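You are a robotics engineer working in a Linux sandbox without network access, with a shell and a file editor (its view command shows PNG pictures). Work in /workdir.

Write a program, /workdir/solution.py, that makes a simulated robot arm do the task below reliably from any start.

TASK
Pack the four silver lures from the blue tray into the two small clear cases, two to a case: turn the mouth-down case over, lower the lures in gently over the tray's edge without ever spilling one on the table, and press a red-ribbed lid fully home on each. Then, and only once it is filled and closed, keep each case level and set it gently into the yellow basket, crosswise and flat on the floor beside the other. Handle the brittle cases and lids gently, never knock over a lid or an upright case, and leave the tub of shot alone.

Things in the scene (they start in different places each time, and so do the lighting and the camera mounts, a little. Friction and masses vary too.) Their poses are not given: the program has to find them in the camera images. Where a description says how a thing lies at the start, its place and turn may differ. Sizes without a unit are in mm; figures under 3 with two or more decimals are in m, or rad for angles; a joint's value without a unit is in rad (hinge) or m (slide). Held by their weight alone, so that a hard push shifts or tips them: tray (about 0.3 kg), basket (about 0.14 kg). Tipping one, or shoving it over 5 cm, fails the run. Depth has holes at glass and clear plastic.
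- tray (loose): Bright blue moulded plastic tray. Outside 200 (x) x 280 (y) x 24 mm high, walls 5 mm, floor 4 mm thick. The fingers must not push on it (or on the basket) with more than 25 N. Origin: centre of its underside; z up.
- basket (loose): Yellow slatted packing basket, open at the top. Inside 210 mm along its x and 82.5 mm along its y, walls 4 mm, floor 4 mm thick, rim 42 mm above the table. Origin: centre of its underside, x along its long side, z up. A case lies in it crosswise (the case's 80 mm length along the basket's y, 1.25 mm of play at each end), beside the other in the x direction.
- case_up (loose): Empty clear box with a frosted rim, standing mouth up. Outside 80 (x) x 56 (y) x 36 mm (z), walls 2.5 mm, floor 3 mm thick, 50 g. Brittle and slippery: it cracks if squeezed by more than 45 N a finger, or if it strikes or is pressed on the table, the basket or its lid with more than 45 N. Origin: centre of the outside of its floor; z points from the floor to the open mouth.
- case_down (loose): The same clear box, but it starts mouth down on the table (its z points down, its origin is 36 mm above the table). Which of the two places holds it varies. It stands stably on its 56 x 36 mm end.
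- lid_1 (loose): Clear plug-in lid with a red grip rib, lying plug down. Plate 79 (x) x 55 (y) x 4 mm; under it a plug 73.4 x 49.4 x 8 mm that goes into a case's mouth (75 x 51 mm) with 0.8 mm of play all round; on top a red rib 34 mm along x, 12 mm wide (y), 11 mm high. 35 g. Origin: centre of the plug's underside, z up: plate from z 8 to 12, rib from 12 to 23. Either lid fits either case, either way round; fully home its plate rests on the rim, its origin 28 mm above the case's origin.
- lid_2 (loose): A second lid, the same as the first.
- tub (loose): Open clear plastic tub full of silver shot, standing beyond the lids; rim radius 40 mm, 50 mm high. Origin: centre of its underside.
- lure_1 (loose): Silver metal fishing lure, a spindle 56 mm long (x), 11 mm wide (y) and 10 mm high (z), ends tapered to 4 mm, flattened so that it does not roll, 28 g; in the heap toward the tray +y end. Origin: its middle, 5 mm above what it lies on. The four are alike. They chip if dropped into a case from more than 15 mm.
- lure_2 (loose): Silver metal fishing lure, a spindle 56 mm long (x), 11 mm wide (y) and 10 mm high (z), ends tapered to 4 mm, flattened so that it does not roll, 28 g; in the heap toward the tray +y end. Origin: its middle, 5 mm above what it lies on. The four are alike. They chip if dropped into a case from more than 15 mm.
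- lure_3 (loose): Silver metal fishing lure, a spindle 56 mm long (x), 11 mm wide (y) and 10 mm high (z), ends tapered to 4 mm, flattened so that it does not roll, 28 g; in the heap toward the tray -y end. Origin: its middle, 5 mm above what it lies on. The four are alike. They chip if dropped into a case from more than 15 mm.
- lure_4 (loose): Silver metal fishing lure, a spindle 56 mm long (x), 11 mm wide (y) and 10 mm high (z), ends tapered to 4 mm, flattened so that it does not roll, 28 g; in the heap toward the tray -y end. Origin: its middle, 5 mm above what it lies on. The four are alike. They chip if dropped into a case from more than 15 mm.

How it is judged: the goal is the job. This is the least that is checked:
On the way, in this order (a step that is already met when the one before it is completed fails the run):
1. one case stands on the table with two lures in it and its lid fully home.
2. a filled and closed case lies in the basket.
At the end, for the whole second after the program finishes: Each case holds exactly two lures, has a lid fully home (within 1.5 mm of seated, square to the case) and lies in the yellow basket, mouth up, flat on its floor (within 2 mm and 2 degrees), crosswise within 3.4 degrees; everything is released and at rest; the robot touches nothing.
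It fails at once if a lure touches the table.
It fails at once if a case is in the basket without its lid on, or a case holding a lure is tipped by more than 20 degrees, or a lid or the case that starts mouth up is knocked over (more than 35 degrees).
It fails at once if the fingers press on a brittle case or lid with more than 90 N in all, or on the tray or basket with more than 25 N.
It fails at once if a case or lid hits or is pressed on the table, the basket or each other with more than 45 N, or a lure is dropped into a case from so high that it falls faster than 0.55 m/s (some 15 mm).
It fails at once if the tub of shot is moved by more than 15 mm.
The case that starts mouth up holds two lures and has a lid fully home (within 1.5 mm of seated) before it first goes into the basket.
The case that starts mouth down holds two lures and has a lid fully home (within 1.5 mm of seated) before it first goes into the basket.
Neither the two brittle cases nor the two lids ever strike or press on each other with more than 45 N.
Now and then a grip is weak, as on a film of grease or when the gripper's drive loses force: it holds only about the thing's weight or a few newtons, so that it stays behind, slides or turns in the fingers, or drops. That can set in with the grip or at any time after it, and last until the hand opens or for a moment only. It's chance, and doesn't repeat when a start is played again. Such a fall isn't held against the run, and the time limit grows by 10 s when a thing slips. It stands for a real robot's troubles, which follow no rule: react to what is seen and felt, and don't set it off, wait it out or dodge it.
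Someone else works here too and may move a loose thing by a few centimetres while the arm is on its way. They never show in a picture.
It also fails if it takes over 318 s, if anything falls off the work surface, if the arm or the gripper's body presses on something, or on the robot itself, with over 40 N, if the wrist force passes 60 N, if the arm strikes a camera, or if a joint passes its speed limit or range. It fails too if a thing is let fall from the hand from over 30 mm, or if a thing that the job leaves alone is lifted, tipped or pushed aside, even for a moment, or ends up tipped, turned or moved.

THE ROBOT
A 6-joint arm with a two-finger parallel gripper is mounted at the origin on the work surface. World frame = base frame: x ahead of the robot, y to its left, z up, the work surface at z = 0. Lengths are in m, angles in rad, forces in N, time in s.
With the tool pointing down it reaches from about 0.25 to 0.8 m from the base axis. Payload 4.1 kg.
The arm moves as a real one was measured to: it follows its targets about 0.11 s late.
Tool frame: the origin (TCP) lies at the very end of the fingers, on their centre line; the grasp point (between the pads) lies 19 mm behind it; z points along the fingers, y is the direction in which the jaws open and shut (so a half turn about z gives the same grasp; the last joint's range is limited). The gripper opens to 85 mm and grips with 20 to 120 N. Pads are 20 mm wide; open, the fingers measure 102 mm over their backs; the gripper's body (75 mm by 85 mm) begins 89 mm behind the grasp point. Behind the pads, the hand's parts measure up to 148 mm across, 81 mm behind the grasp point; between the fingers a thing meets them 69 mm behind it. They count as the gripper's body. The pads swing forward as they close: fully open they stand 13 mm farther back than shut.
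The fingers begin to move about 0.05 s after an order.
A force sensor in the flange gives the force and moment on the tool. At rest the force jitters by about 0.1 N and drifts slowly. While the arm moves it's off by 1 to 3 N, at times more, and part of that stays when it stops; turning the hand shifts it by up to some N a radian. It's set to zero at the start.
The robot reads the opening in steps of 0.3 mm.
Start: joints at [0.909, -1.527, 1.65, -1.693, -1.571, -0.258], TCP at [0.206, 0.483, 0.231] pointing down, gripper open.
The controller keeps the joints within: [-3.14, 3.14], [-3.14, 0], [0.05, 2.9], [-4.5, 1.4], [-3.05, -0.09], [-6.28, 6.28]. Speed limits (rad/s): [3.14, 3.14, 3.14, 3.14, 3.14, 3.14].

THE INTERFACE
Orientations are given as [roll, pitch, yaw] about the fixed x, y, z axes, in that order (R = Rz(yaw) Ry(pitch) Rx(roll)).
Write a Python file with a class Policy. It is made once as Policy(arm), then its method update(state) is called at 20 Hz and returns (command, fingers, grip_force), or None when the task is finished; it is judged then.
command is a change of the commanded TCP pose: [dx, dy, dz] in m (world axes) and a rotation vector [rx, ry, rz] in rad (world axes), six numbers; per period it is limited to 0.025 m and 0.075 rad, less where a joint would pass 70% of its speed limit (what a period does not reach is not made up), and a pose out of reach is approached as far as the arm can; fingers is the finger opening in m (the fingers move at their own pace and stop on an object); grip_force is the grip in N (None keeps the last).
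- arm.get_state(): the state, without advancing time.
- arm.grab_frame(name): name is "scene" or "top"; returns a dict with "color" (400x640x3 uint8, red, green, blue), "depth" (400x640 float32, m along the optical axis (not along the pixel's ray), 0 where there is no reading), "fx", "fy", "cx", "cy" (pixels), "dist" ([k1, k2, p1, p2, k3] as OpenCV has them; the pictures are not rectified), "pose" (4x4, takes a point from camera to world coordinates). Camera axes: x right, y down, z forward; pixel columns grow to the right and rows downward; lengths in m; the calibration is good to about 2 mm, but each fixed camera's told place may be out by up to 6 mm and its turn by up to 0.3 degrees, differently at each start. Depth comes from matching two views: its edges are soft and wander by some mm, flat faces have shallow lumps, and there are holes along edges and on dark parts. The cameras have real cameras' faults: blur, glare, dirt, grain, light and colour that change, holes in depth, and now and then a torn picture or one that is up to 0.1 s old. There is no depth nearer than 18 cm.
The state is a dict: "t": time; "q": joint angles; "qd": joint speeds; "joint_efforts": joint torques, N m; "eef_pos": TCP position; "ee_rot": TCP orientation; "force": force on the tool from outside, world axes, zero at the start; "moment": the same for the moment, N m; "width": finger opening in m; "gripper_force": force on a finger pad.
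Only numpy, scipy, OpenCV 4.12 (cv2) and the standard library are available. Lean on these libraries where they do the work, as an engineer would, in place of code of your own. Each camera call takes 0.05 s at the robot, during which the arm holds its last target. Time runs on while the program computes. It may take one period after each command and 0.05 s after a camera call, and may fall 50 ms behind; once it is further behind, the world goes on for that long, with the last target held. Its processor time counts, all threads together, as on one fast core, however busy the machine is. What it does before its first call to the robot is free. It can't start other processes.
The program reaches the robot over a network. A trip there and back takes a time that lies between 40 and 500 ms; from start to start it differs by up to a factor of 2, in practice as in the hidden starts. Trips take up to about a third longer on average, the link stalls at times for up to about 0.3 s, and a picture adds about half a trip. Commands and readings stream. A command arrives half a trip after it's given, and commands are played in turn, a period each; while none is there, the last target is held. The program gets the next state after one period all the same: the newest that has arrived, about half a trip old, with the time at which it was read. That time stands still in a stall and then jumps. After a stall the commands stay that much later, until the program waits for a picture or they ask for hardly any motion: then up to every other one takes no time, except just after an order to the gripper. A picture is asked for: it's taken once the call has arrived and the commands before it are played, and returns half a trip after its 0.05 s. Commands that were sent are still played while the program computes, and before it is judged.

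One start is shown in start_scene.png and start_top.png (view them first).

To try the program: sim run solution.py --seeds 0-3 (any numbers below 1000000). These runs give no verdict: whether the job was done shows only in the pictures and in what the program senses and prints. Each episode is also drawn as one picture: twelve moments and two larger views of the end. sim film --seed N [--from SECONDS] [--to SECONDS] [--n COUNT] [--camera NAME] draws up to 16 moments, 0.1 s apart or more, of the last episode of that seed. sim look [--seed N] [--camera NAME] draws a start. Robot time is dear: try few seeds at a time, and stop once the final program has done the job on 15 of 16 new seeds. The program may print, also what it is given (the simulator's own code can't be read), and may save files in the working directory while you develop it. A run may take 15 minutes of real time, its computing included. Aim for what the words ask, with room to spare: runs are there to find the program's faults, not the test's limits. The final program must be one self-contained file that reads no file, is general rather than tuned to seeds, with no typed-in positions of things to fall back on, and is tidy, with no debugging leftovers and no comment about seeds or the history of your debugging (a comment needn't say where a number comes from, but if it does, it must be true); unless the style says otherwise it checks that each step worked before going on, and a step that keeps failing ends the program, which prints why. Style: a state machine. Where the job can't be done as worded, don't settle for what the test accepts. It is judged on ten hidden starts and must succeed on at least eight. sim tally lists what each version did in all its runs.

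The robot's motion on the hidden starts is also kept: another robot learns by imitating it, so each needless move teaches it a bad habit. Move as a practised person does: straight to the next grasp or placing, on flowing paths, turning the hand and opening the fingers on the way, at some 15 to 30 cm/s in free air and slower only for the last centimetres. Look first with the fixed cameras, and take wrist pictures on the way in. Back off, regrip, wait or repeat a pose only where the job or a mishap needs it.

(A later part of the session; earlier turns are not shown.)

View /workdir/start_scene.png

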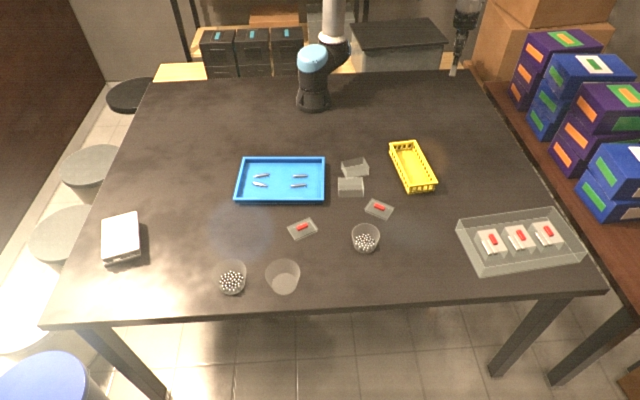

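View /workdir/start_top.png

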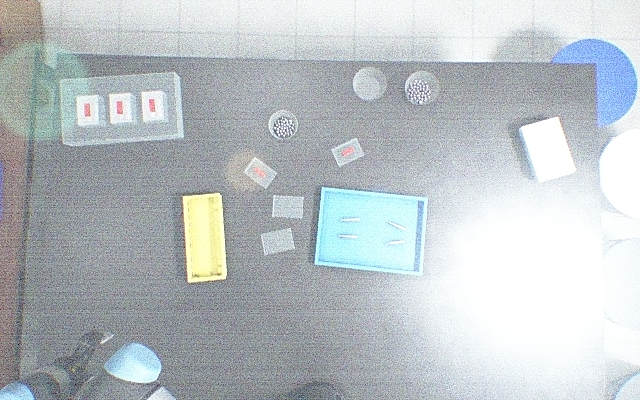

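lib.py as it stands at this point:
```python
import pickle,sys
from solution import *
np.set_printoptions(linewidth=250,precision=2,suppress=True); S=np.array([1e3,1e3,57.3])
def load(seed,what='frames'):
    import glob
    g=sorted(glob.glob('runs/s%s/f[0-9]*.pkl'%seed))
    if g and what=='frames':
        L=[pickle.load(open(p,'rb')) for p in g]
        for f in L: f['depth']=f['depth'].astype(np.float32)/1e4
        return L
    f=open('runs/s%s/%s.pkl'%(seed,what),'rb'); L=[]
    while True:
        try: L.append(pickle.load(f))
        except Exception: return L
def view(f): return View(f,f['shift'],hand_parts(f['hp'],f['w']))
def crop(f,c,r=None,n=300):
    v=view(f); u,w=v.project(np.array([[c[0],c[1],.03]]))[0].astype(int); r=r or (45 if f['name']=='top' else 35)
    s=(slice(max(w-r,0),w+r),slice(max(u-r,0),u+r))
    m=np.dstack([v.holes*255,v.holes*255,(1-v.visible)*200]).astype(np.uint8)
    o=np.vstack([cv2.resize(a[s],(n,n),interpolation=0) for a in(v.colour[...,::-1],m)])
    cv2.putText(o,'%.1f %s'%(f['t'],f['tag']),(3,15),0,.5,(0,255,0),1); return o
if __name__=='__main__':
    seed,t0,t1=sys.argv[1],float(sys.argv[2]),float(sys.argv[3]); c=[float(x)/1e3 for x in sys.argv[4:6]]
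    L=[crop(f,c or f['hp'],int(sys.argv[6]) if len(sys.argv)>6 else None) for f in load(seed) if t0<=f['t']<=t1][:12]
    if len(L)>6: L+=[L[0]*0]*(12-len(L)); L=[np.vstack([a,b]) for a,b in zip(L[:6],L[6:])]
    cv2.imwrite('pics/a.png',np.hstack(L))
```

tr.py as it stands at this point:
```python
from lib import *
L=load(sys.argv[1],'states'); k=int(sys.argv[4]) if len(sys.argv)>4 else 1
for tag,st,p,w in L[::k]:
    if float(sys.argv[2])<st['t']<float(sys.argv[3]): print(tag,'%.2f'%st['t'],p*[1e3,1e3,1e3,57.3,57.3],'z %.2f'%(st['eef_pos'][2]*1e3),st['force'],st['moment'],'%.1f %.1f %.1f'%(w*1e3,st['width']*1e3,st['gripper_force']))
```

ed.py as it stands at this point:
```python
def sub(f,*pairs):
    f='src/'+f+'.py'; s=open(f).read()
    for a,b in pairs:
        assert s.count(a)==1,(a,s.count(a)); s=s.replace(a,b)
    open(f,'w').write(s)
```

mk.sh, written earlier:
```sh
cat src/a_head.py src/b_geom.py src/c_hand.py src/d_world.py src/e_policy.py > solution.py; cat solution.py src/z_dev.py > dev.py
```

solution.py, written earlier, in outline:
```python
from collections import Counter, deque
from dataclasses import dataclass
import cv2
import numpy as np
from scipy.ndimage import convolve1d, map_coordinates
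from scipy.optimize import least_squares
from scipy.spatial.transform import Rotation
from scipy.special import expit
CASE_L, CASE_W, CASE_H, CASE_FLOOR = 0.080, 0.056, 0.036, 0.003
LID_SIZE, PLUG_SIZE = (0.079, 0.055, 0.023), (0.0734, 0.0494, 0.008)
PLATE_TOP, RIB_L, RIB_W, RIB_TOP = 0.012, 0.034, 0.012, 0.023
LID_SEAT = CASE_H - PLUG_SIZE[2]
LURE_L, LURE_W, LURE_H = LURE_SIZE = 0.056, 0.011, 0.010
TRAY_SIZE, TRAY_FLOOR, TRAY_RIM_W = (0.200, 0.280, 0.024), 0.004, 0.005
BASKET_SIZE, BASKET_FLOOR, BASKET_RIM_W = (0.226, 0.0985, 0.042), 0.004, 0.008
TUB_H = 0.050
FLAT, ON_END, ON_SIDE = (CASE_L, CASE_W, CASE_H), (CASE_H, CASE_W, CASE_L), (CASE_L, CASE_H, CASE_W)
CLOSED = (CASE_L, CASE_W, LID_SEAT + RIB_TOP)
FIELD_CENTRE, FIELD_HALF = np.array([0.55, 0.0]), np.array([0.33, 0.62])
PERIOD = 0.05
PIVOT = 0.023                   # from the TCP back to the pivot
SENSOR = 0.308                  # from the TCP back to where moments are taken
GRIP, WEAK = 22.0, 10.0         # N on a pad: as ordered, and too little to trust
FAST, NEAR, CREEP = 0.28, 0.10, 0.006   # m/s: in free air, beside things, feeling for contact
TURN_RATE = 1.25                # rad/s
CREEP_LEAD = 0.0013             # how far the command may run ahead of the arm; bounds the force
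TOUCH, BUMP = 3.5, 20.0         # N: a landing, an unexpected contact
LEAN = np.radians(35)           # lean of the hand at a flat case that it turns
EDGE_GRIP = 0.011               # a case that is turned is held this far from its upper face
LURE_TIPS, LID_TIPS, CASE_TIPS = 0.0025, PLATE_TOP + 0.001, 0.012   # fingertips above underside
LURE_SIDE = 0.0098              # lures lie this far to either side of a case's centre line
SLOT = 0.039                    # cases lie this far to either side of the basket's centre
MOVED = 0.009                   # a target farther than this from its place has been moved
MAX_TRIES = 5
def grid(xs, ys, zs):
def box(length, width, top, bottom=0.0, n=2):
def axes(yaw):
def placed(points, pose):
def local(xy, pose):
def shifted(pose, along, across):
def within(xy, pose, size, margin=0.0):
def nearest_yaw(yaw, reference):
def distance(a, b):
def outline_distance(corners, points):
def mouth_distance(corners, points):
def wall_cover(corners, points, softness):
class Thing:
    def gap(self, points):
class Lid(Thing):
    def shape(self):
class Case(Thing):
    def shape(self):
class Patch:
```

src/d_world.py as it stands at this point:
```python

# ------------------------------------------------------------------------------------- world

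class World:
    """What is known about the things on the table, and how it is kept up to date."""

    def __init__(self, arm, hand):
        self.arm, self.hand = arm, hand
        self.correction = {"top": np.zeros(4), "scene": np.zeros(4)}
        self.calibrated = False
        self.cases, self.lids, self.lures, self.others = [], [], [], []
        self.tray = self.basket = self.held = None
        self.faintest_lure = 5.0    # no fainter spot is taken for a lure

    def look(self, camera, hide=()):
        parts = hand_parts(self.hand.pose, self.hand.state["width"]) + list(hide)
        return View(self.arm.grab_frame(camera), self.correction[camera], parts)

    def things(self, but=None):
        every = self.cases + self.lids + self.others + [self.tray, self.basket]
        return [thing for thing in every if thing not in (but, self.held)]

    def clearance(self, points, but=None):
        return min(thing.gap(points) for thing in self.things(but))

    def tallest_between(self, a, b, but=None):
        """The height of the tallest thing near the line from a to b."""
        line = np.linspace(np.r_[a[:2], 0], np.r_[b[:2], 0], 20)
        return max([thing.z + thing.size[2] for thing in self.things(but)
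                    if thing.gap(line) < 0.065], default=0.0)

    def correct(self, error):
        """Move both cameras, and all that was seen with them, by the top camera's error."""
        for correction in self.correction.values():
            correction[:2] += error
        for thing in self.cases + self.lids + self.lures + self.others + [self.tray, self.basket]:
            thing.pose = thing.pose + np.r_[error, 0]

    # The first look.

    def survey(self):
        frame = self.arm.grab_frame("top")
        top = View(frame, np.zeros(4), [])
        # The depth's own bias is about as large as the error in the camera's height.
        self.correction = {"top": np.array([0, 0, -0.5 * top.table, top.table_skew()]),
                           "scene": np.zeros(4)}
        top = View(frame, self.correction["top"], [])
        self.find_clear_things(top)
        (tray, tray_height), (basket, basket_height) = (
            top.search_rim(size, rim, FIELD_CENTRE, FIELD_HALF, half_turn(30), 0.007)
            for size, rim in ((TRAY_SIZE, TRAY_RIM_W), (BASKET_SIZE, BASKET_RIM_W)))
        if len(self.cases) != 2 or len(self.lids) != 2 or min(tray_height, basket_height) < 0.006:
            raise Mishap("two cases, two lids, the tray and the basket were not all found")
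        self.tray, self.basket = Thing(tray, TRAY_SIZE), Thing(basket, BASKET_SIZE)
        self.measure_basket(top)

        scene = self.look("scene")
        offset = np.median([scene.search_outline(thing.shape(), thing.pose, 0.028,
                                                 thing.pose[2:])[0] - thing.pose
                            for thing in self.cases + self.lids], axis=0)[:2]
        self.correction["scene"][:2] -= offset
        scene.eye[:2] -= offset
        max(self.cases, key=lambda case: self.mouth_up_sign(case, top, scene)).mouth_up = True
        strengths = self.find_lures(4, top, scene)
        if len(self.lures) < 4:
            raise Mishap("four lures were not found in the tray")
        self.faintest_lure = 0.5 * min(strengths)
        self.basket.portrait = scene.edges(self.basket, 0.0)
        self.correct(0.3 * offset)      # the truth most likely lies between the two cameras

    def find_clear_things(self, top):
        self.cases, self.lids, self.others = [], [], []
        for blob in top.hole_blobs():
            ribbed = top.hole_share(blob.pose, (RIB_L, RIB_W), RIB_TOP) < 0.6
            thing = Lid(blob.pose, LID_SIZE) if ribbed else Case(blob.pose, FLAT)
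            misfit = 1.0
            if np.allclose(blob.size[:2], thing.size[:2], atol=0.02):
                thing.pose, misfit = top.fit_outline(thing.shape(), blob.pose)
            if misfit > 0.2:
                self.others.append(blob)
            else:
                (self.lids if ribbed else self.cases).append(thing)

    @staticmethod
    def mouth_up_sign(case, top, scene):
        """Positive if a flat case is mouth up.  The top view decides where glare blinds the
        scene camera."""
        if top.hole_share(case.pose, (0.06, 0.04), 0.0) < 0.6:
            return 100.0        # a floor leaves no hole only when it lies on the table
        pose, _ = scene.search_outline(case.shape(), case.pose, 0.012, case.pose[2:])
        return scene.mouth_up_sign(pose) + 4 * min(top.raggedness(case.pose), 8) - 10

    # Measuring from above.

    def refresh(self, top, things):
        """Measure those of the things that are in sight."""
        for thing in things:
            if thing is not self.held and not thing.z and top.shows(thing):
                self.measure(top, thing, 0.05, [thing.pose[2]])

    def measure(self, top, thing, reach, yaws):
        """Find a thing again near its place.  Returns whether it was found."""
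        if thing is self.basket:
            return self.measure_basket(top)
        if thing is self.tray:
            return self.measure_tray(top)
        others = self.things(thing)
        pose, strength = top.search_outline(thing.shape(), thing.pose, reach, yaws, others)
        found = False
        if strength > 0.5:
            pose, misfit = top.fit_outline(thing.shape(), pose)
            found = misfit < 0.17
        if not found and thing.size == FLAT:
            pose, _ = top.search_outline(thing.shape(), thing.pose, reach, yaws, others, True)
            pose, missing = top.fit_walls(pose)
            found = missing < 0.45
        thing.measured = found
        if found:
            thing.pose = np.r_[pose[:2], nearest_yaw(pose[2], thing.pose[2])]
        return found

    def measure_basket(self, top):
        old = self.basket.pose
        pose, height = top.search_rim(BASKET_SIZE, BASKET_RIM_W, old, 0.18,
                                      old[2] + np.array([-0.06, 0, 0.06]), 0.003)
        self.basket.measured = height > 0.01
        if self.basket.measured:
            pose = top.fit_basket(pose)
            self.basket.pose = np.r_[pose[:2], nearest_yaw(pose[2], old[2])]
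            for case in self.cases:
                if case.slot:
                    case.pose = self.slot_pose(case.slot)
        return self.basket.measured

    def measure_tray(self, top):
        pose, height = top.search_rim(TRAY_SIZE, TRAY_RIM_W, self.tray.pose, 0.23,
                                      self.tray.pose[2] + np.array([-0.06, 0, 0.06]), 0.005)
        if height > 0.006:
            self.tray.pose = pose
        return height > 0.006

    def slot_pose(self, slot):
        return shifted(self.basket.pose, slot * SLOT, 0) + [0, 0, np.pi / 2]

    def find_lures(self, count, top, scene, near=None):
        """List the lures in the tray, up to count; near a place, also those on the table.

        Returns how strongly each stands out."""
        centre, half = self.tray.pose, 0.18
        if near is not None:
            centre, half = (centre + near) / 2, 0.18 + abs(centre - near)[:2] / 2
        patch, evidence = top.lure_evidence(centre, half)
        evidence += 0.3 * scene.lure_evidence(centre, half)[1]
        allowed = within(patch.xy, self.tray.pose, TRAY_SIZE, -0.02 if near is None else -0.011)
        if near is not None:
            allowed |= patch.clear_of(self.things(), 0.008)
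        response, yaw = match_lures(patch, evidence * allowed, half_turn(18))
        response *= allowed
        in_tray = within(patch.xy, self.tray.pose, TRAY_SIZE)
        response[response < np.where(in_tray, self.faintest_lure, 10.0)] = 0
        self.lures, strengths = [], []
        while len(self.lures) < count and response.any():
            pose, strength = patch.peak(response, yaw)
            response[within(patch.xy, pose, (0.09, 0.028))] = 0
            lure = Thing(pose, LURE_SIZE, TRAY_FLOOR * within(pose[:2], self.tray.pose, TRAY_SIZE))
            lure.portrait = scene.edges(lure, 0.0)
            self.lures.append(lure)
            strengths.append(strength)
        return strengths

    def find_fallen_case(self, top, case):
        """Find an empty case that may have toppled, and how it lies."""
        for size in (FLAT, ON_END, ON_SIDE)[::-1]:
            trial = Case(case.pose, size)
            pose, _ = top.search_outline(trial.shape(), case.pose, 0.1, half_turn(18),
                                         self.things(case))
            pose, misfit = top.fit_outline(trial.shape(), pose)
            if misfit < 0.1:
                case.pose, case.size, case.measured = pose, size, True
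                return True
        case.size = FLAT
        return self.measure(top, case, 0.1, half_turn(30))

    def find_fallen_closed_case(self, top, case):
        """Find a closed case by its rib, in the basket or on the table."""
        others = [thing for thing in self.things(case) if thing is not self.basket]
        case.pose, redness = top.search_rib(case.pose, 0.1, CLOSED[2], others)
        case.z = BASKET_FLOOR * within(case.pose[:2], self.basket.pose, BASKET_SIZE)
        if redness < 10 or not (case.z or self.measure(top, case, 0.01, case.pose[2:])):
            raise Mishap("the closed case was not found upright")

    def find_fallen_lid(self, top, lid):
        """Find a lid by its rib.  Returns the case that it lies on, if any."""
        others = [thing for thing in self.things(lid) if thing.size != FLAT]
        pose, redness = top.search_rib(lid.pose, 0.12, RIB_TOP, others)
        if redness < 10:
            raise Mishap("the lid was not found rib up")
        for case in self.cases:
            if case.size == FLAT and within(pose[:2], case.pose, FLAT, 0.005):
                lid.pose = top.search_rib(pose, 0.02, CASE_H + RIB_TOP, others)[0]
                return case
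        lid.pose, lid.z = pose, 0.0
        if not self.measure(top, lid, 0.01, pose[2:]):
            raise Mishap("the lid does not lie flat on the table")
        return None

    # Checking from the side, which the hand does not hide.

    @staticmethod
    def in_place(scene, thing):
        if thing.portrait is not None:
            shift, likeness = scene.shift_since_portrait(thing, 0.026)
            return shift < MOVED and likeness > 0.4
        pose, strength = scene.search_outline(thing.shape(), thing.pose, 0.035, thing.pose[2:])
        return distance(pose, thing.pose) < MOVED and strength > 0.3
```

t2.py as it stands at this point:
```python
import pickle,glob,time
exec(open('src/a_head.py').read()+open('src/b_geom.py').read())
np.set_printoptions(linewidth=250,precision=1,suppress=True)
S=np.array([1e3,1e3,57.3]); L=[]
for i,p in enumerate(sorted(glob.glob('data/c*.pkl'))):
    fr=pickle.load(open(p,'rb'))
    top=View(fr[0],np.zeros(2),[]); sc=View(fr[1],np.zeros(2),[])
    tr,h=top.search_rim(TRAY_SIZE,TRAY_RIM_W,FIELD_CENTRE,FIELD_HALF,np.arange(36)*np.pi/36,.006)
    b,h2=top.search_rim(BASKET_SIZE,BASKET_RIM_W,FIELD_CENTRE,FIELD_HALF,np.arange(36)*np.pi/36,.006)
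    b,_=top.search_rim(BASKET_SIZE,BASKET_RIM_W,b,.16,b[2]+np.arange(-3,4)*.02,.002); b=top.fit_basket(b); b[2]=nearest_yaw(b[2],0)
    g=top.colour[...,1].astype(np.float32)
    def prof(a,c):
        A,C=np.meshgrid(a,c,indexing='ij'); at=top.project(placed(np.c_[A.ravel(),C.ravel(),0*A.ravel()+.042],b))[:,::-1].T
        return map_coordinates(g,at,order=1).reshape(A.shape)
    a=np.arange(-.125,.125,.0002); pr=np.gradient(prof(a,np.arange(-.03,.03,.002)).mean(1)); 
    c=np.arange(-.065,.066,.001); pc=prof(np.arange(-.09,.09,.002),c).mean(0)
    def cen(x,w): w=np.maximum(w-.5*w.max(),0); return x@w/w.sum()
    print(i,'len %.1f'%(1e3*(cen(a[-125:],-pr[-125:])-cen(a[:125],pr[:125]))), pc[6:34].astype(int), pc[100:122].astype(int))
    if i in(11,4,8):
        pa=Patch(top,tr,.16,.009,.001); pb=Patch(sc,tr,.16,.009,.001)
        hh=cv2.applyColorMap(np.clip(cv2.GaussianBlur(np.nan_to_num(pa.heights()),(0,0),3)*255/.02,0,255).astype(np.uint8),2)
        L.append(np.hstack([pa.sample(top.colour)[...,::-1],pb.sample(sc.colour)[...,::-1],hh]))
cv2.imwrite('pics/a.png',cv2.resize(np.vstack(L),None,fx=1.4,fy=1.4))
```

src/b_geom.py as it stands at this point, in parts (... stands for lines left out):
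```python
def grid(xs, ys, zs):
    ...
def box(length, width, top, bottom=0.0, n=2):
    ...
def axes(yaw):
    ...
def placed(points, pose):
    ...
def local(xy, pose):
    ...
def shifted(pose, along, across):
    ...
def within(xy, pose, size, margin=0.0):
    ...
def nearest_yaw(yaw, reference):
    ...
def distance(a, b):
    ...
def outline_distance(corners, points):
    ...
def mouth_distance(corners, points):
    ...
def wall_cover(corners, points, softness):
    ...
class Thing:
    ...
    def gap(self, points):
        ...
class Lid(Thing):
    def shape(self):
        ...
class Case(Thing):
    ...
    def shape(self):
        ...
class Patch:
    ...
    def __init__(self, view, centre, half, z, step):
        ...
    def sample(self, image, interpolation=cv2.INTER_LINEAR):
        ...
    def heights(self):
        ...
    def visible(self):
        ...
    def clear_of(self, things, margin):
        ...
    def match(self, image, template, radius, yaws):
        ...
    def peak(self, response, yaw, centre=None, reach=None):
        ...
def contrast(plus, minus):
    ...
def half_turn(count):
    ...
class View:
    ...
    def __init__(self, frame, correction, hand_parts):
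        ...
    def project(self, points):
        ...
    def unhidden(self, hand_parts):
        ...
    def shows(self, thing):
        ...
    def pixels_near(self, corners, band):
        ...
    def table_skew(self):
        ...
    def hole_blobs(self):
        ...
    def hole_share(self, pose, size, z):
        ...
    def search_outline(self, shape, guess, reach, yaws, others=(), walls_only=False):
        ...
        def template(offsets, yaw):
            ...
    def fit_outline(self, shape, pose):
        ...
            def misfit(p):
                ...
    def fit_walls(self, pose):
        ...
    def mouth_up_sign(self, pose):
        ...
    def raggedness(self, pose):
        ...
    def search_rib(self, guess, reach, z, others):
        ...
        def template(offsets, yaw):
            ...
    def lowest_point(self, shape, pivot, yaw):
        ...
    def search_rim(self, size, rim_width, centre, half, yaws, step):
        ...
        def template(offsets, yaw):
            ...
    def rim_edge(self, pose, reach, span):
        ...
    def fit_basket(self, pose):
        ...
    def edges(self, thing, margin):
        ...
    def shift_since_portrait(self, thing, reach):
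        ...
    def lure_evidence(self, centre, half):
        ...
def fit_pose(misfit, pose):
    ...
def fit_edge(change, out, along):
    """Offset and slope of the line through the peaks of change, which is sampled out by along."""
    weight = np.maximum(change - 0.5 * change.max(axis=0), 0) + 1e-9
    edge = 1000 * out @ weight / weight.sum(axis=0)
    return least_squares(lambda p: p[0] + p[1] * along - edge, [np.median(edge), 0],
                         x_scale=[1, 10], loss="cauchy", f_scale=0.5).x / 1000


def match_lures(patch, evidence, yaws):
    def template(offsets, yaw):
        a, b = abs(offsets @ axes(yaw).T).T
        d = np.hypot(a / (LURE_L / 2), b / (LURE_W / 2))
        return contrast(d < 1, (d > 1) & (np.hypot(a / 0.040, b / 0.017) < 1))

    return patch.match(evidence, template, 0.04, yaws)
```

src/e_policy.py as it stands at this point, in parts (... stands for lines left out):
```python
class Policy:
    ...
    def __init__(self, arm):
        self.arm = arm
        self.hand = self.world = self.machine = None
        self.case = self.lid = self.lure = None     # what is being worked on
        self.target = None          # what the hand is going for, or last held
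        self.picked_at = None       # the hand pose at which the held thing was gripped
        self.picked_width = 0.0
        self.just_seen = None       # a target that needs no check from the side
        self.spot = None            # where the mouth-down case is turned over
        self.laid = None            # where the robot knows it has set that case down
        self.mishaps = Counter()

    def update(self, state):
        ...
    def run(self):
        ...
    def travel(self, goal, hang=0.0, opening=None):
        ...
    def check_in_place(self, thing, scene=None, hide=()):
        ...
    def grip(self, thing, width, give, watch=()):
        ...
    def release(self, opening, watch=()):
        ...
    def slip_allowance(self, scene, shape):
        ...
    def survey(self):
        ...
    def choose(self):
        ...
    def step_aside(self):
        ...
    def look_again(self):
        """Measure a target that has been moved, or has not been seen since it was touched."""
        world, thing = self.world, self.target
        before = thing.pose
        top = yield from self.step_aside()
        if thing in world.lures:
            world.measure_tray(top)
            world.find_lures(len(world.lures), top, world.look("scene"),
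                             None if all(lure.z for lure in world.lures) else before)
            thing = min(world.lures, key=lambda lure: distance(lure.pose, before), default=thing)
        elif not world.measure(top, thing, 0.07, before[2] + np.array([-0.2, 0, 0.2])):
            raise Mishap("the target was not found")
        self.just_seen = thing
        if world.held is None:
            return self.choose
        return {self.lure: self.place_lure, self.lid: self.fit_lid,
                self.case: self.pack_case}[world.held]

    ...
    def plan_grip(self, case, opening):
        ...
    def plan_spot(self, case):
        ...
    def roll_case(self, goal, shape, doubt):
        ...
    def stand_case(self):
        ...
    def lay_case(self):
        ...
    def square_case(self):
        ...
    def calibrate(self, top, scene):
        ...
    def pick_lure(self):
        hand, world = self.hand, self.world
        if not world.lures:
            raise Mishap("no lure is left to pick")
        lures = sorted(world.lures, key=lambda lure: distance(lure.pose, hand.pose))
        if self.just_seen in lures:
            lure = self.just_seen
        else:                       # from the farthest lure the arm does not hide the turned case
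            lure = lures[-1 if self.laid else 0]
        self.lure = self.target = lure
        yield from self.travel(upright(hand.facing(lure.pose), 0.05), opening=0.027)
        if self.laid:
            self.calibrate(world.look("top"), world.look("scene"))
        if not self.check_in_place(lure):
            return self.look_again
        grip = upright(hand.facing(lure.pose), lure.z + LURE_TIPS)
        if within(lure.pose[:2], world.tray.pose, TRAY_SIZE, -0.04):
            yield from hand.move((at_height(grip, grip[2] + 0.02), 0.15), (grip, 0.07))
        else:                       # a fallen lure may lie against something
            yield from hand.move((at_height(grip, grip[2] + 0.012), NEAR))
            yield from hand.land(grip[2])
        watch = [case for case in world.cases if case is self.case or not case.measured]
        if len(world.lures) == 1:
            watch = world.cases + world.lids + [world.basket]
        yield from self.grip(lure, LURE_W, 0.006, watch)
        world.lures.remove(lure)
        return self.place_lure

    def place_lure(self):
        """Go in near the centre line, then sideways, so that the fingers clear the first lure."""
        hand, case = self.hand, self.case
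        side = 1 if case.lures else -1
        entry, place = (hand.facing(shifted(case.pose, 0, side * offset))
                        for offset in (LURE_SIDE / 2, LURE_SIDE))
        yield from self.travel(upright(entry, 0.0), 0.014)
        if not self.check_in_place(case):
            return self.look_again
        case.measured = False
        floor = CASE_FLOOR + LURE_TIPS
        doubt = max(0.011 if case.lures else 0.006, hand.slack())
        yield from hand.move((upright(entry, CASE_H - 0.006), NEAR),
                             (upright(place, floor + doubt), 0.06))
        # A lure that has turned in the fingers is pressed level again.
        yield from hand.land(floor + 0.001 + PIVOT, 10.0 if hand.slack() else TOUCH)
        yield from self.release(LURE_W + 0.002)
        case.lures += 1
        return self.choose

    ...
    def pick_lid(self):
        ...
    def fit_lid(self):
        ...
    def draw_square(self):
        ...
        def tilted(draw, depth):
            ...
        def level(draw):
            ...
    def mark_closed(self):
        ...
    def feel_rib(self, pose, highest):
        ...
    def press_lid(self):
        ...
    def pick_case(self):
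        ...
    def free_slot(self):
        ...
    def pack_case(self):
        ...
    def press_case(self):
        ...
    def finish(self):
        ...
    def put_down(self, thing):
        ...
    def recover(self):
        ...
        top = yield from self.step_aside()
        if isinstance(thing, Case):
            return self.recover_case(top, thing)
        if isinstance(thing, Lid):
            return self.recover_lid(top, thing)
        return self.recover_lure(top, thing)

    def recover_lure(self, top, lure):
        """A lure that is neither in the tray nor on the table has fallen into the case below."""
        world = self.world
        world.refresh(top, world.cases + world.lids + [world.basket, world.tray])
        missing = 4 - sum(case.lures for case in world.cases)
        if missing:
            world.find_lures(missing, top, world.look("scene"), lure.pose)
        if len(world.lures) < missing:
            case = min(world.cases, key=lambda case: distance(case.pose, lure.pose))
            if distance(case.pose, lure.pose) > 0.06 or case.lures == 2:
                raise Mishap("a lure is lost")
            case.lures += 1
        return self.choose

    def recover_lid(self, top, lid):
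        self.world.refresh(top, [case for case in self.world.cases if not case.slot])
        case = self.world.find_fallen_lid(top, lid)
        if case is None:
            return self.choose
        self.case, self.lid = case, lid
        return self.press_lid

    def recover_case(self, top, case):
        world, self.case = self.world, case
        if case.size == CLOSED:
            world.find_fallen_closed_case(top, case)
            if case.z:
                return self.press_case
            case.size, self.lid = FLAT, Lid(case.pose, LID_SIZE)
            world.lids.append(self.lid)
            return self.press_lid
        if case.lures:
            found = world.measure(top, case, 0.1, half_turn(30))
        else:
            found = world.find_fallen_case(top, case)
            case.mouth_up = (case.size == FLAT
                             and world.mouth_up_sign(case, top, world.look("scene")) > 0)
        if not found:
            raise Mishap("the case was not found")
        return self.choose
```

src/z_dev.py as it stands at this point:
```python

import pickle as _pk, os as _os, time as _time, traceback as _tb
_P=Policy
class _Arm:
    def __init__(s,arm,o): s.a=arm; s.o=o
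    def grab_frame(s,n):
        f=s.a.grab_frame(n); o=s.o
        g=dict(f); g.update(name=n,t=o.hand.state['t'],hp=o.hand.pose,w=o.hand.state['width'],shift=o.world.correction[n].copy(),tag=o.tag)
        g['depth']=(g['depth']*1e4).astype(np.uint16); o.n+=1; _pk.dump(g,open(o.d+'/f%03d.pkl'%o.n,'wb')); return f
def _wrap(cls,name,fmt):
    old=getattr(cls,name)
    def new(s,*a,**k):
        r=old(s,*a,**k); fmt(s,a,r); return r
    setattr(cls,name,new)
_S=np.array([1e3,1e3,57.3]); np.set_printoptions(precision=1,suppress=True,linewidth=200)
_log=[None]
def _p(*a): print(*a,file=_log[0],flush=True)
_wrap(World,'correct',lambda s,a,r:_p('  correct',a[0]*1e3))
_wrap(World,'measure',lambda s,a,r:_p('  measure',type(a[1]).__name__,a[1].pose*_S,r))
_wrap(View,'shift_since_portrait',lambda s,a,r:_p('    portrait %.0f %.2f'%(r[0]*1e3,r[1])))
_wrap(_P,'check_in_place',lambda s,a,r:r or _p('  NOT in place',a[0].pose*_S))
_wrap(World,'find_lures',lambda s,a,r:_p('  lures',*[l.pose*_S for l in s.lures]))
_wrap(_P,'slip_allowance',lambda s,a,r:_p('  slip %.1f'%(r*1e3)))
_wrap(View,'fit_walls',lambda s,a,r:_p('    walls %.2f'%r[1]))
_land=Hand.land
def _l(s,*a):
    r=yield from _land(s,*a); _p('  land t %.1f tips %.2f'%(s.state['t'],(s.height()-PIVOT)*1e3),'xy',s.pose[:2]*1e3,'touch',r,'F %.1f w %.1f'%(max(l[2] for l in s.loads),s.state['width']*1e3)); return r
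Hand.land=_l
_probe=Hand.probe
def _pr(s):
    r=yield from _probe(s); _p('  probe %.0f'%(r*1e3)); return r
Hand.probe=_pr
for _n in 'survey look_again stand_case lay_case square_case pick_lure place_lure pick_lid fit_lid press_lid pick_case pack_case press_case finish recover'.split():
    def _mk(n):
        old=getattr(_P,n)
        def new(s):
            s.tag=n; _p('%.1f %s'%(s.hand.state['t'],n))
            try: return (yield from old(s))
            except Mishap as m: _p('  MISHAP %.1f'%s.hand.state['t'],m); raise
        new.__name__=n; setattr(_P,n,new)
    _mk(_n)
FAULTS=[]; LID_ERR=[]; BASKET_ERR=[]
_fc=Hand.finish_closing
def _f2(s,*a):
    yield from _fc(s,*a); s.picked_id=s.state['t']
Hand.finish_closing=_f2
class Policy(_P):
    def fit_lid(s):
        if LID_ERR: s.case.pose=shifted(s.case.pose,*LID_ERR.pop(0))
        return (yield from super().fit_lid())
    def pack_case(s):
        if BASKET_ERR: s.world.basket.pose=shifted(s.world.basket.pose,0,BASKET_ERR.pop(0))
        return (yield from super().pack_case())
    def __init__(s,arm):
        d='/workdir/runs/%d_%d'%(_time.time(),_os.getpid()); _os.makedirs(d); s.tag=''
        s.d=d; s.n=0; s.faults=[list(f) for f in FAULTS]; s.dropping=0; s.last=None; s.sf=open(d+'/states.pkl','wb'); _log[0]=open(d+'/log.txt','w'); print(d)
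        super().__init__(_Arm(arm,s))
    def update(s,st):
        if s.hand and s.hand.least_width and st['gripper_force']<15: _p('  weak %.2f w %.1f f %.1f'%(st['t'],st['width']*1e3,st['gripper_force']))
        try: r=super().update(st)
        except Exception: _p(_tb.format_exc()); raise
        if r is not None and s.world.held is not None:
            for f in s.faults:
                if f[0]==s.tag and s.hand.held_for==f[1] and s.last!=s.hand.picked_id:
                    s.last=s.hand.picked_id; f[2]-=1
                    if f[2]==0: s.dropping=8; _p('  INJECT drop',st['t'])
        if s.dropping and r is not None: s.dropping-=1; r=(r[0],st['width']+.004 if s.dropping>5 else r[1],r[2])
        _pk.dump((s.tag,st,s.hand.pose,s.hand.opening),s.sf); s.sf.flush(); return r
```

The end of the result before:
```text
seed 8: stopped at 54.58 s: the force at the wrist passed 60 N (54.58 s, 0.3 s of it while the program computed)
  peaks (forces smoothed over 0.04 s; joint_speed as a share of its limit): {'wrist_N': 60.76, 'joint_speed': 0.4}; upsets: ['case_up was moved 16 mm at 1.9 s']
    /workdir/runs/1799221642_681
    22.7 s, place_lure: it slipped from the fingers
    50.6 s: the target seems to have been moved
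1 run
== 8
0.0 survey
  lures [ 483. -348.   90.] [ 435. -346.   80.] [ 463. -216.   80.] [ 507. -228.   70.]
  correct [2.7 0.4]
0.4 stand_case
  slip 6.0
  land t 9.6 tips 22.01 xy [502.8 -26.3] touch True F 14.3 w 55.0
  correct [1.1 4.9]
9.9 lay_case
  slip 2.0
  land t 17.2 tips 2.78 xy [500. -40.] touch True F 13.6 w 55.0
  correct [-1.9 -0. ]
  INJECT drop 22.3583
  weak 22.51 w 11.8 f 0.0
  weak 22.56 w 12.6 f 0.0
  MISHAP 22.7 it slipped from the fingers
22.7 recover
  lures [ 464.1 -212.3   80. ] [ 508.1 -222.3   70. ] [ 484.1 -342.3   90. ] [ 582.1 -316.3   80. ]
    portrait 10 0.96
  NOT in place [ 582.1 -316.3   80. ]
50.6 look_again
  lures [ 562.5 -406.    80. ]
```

```bash
cd /workdir; tail -22 runs/s8/log.txt; python3 lib.py 8 22 25 540 -320 70; cp pics/a.png pics/b.png; python3 lib.py 8 48 55 540 -320 70; python3 -c "
import cv2,numpy as np
a,b=cv2.imread('pics/b.png'),cv2.imread('pics/a.png'); cv2.imwrite('pics/a.png',np.hstack([a[:,:600],b[:,:1300]]))"
```

View /workdir/pics/a.png

```text
    portrait 2 0.94
  measure Case [463.3 151.3  78.4] True
28.2 place_lure
  land t 32.9 tips 6.61 xy [472.9 149.3] touch False F 0.3 w 8.7
33.0 pick_lure
    portrait 0 0.89
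  measure Case [463.3 151.3  78.4] True
36.3 place_lure
  land t 41.7 tips 6.63 xy [453.7 153.3] touch False F -0.4 w 8.7
41.9 pick_lure
    portrait 0 0.93
    walls 0.17
  measure Case [500.1 -40.   78. ] True
  measure Case [463.3 151.3  78.3] True
45.2 place_lure
  land t 48.8 tips 6.62 xy [509.6 -42.1] touch False F 0.2 w 8.7
49.0 pick_lure
    portrait 10 0.96
  NOT in place [ 582.1 -316.3   80. ]
50.6 look_again
  lures [ 562.5 -406.    80. ]
52.4 pick_lure
Traceback (most recent call last):
  File "/workdir/lib.py", line 26, in <module>
    cv2.imwrite('pics/a.png',np.hstack(L))
                             ~~~~~~~~~^^^
ValueError: need at least one array to concatenate
Traceback (most recent call last):
  File "<string>", line 3, in <module>
    a,b=cv2.imread('pics/b.png'),cv2.imread('pics/a.png'); cv2.imwrite('pics/a.png',np.hstack([a[:,:600],b[:,:1300]]))
                                                                                    ~~~~~~~~~^^^^^^^^^^^^^^^^^^^^^^^^
ValueError: all the input array dimensions except for the concatenation axis must match exactly, but along dimension 0, the array at index 0 has size 880 and the array at index 1 has size 600
```

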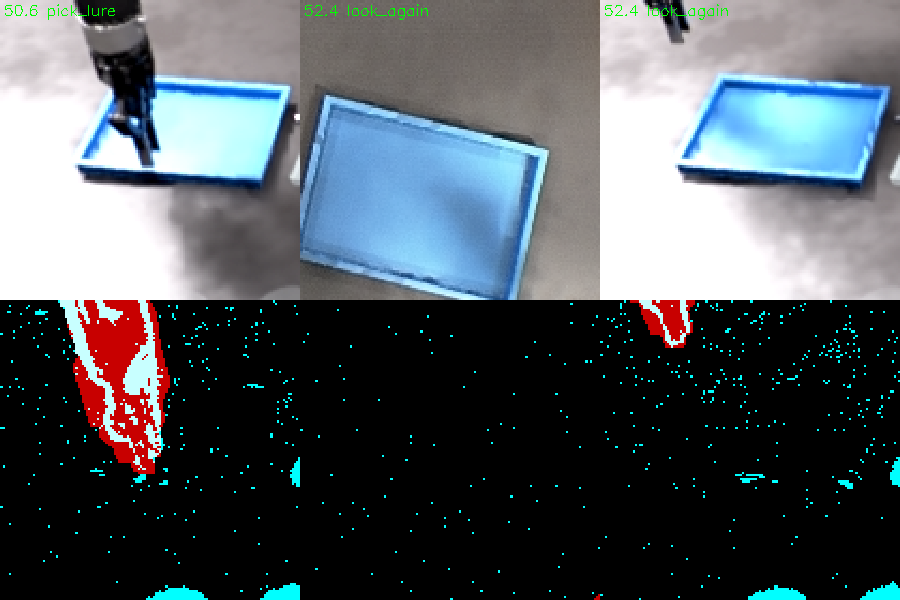

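```bash
cd /workdir; python3 lib.py 8 22 30 480 -110 110; python3 tr.py 8 22.2 23 2
```

View /workdir/pics/a.png

```bash
cd /workdir; ls -t pics | head -3; python3 - <<'E'
from lib import *
F=[f for f in load(8) if f['tag']=='recover']; cv2.imwrite('pics/b.png',cv2.resize(np.hstack([f['color'][100:330,150:550,::-1] for f in F]),None,fx=2.3,fy=2.3))
E
```

View /workdir/pics/b.png

```text
Traceback (most recent call last):
  File "/workdir/tr.py", line 4, in <module>
    if float(sys.argv[2])<st['t']<float(sys.argv[3]): print(tag,'%.2f'%st['t'],p*[1e3,1e3,1e3,57.3,57.3],'z %.2f'%(st['eef_pos'][2]*1e3),st['force'],st['moment'],'%.1f %.1f %.1f'%(w*1e3,st['width']*1e3,st['gripper_force']))
                                                                               ~^~~~~~~~~~~~~~~~~~~~~~~~
ValueError: operands could not be broadcast together with shapes (6,) (5,)
```

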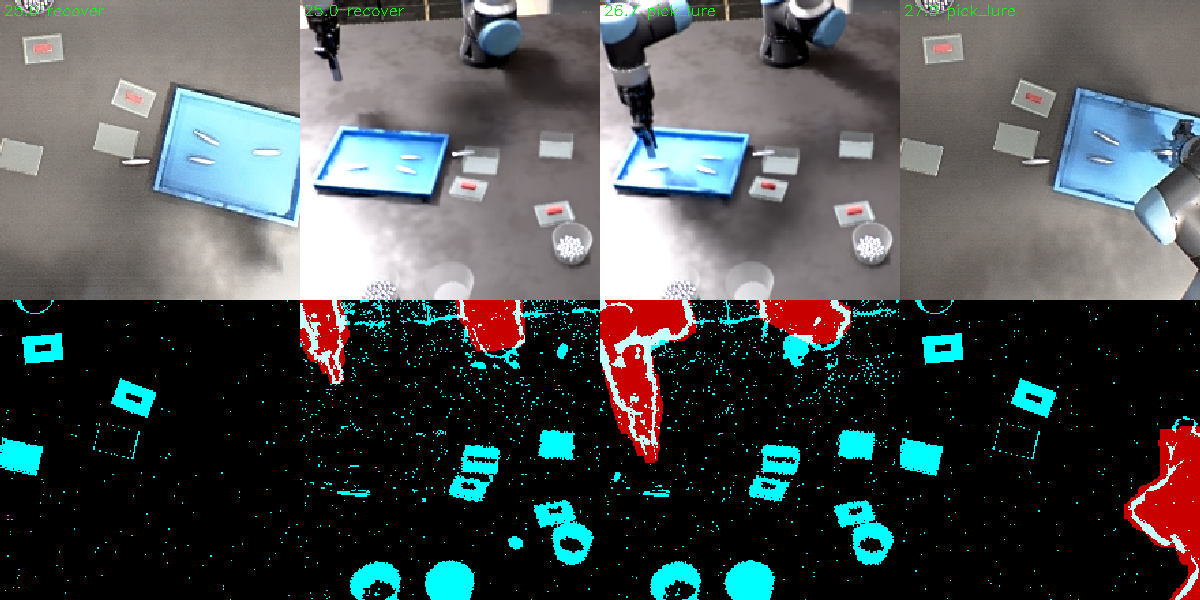

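```text
a.png
b.png
film_27_8.png
```

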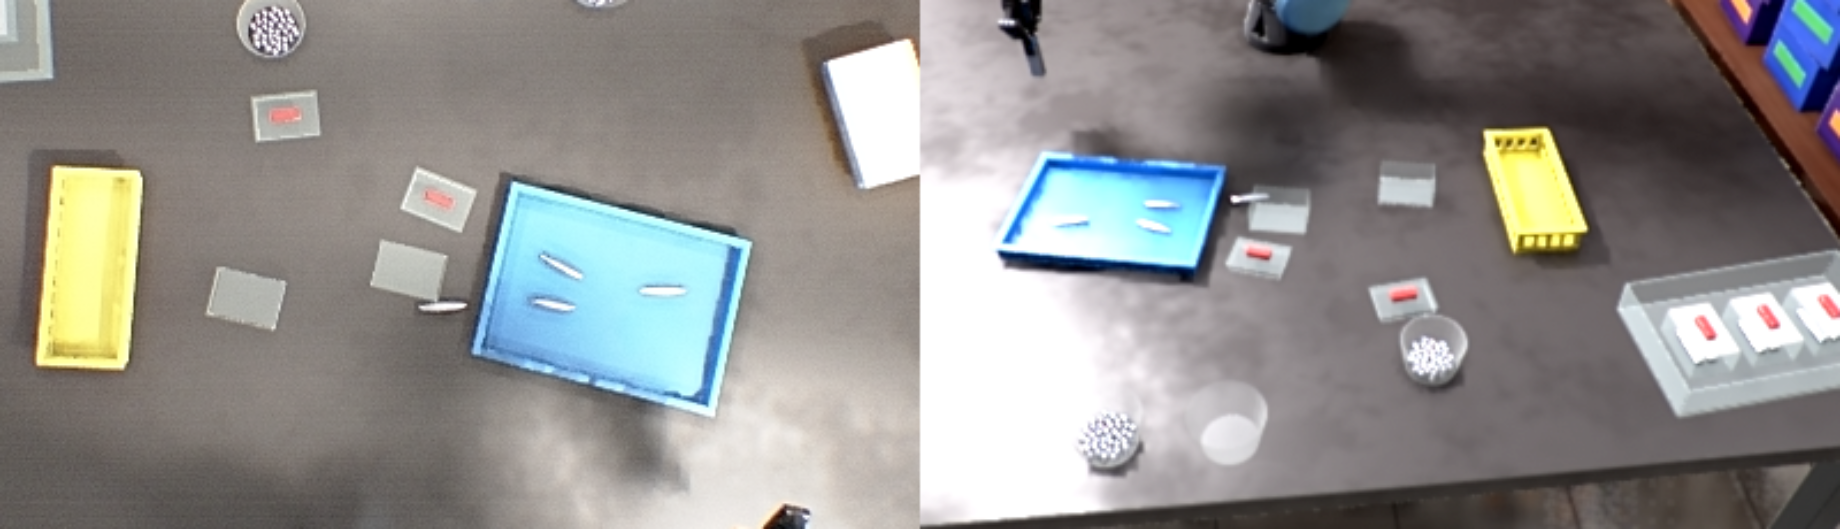

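```bash
cd /workdir; sed -i 's/57.3,57.3\]/57.3,57.3,57.3]/' tr.py; python3 - <<'E'
from ed import sub
s=open('src/d_world.py').read()
a=s.index("    def find_lures("); b=s.index("    def find_fallen_case(")
s=s[:a]+'''    def find_lures(self, count, top, scene):
        """List up to count lures in the tray.  Returns how strongly each stands out."""
        patch, evidence = top.lure_evidence(self.tray.pose, 0.18)
        evidence += 0.3 * scene.lure_evidence(self.tray.pose, 0.18)[1]
        allowed = within(patch.xy, self.tray.pose, TRAY_SIZE, -0.02)
        spots = lure_spots(patch, evidence, allowed, self.faintest_lure)[:count]
        self.lures = [Thing(pose, LURE_SIZE, TRAY_FLOOR) for pose, _ in spots]
        for lure in self.lures:
            lure.portrait = scene.edges(lure, 0.0)
        return [strength for _, strength in spots]

    def find_fallen_lure(self, top, near):
        """The pose of the lightest lure-like spot near a place that is not accounted for."""
        patch = Patch(top, near, 0.16, LURE_H, 0.002)
        pale = cv2.GaussianBlur(patch.sample(top.colour).min(axis=2), (0, 0), 0.8)
        evidence = np.maximum(pale.astype(np.float32) - cv2.medianBlur(pale, 21), 0)
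        allowed = patch.clear_of(self.things(), 0.003) * (patch.visible() > 0)
        for holder in [self.tray] + self.cases:
            allowed |= within(patch.xy, holder.pose, holder.size, -0.008)
        spots = [pose for pose, _ in lure_spots(patch, evidence, allowed, 15.0)
                 if all(distance(pose, lure.pose) > 0.012 for lure in self.lures)]
        for case in self.cases:
            inside = [i for i, pose in enumerate(spots) if within(pose[:2], case.pose, FLAT)]
            spots = [pose for i, pose in enumerate(spots) if i not in inside[:case.lures]]
        return spots[0] if spots else None

'''+s[b:]
open('src/d_world.py','w').write(s)
s=open('src/b_geom.py').read()
a=s.index("def match_lures(")
s=s[:a]+'''def lure_spots(patch, evidence, allowed, faintest):
    """(pose, strength) of the lure-shaped spots in a plan of evidence, the strongest first."""
    def template(offsets, yaw):
        a, b = abs(offsets @ axes(yaw).T).T
        d = np.hypot(a / (LURE_L / 2), b / (LURE_W / 2))
        return contrast(d < 1, (d > 1) & (np.hypot(a / 0.040, b / 0.017) < 1))

    response, yaw = patch.match(evidence * allowed, template, 0.04, half_turn(18))
    response *= allowed
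    spots = []
    while response.max() > faintest and len(spots) < 8:
        spots.append(patch.peak(response, yaw))
        response[within(patch.xy, spots[-1][0], (0.09, 0.024))] = 0
    return spots

'''
open('src/b_geom.py','w').write(s)
s=open('src/e_policy.py').read()
a=s.index("    def recover_lure("); b=s.index("    def recover_lid(")
s=s[:a]+'''    def recover_lure(self, top, lure):
        world = self.world
        world.refresh(top, world.cases + world.lids + [world.basket, world.tray])
        if lure in world.lures:
            world.lures.remove(lure)
        pose = world.find_fallen_lure(top, lure.pose)
        where = lure.pose if pose is None else pose     # if unseen, it may be in the case below
        for case in world.cases:
            if within(where[:2], case.pose, FLAT):
                if case.lures == 2:
                    raise Mishap("a lure has fallen into a full case")
                case.lures += 1
                return self.choose
        if pose is None:
            raise Mishap("a lure is lost")
        in_tray = within(pose[:2], world.tray.pose, TRAY_SIZE)
        self.just_seen = Thing(pose, LURE_SIZE, TRAY_FLOOR if in_tray else 0.0, measured=False)
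        world.lures.append(self.just_seen)
        return self.choose

'''+s[b:]
a=s.index("        grip = upright(hand.facing(lure.pose), lure.z + LURE_TIPS)"); b=s.index("        watch = [case for")
s=s[:a]+'''        pose, self.lure_offset = hand.facing(lure.pose), 0.0
        if lure.portrait is not None and within(pose[:2], world.tray.pose, TRAY_SIZE, -0.04):
            grip = upright(pose, lure.z + LURE_TIPS)
            yield from hand.move((at_height(grip, grip[2] + 0.02), 0.15), (grip, 0.07))
        else:
            yield from self.reach_fallen_lure(lure, pose)
'''+s[b:]
s=s.replace('''    def place_lure(self):''','''    def reach_fallen_lure(self, lure, pose):
        """Go down by feel, with narrow fingers, where they have most room along the lure."""
        hand, world = self.hand, self.world
        hand.opening = 0.02

        def room(offset):
            grip = upright(shifted(pose, offset, 0), lure.z + LURE_TIPS)
            return min(0.005, world.clearance(np.vstack(hand_parts(grip, hand.opening))))

        self.lure_offset = max((0.0, 0.008, -0.008), key=room)
        pose = shifted(pose, self.lure_offset, 0)
        top = lure.z + LURE_H if room(self.lure_offset) > 0.004 else world.tallest_between(pose, pose)
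        yield from hand.move((upright(pose, top + 0.004), NEAR))
        yield from hand.land(lure.z + LURE_TIPS + PIVOT)

    def place_lure(self):''')
open('src/e_policy.py','w').write(s)
sub('e_policy',('''        entry, place = (hand.facing(shifted(case.pose, 0, side * offset))
''','''        entry, place = (shifted(hand.facing(shifted(case.pose, 0, side * offset)), self.lure_offset, 0)
'''),("        self.picked_width = 0.0\n","        self.picked_width = 0.0\n        self.lure_offset = 0.0      # how far ahead of its middle the lure is held\n"),
(''', top, world.look("scene"),
                             None if all(lure.z for lure in world.lures) else before)
            thing = min(world.lures, key=lambda lure: distance(lure.pose, before), default=thing)
''',''', top, world.look("scene"))
            if not world.lures:
                raise Mishap("no lure was found in the tray")
            thing = min(world.lures, key=lambda lure: distance(lure.pose, before))
'''),(", measured=False)\n        world.lures.append",")\n        world.lures.append"),
('''        if not world.lures:
            raise Mishap("no lure is left to pick")
''','''        if not world.lures:
            self.target = Thing(world.tray.pose, LURE_SIZE)
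            raise Mishap("no lure is left to pick")
'''))
sub('z_dev',("_land=Hand.land","_wrap(World,'find_fallen_lure',lambda s,a,r:_p('  fallen lure',None if r is None else r*_S))\n_land=Hand.land"))
E
sh mk.sh; python3 - <<'E'
from lib import *
import solution
F=load(8)
class A:
    def grab_frame(_,n): return F[n!='top']
P=Policy(A()); P.update(dict(t=0,eef_pos=np.array([.206,.483,.231]),ee_rot=np.array([np.pi,0,1.167]),force=np.zeros(3),moment=np.zeros(3),width=.085,gripper_force=0)); w=P.world
f=[f for f in F if f['tag']=='recover'][0]; w.correct(f['shift'][:2]-w.correction['top'][:2]); w.cases[0].pose=np.r_[.5,-.04,1.36]; w.cases[1].pose=np.r_[.4633,.1513,1.368]
old=solution.lure_spots
def ls(*a):
    r=old(*a[:3],5); print([(tuple(np.round(p*S).astype(int).tolist()),round(s)) for p,s in r]); return old(*a)
solution.lure_spots=ls
print(w.find_fallen_lure(view(f),np.r_[.45,-.1,0])*S)
for f in [f for f in F if f['name']=='top'][-3:]: w.find_fallen_lure(view(f),np.r_[.47,.05,0])
E
```

```text
[((458, -82, 90), 83), ((464, -216, 80), 52), ((508, -226, 60), 39), ((602, -188, 80), 30), ((592, -232, 80), 20), ((472, -108, 140), 17), ((446, -68, 140), 15), ((446, -102, 0), 12)]
[458.   -82.    90.01]
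[((458, -82, 100), 53), ((472, 146, 80), 18), ((450, -108, 60), 11), ((474, -100, 0), 9), ((446, -88, 140), 7), ((466, -50, 60), 7), ((454, 128, 0), 6), ((476, -88, 160), 5)]
[((458, -84, 90), 68), ((470, -108, 130), 18), ((472, 140, 80), 13), ((470, -88, 40), 13), ((446, -68, 140), 11), ((452, 148, 80), 11), ((442, -94, 160), 9), ((474, -66, 40), 5)]
[((458, -82, 100), 81), ((454, 154, 80), 35), ((472, 144, 80), 29), ((508, -46, 80), 27), ((450, -106, 60), 19), ((472, -92, 140), 13), ((446, -86, 140), 11), ((440, -98, 0), 8)]
```

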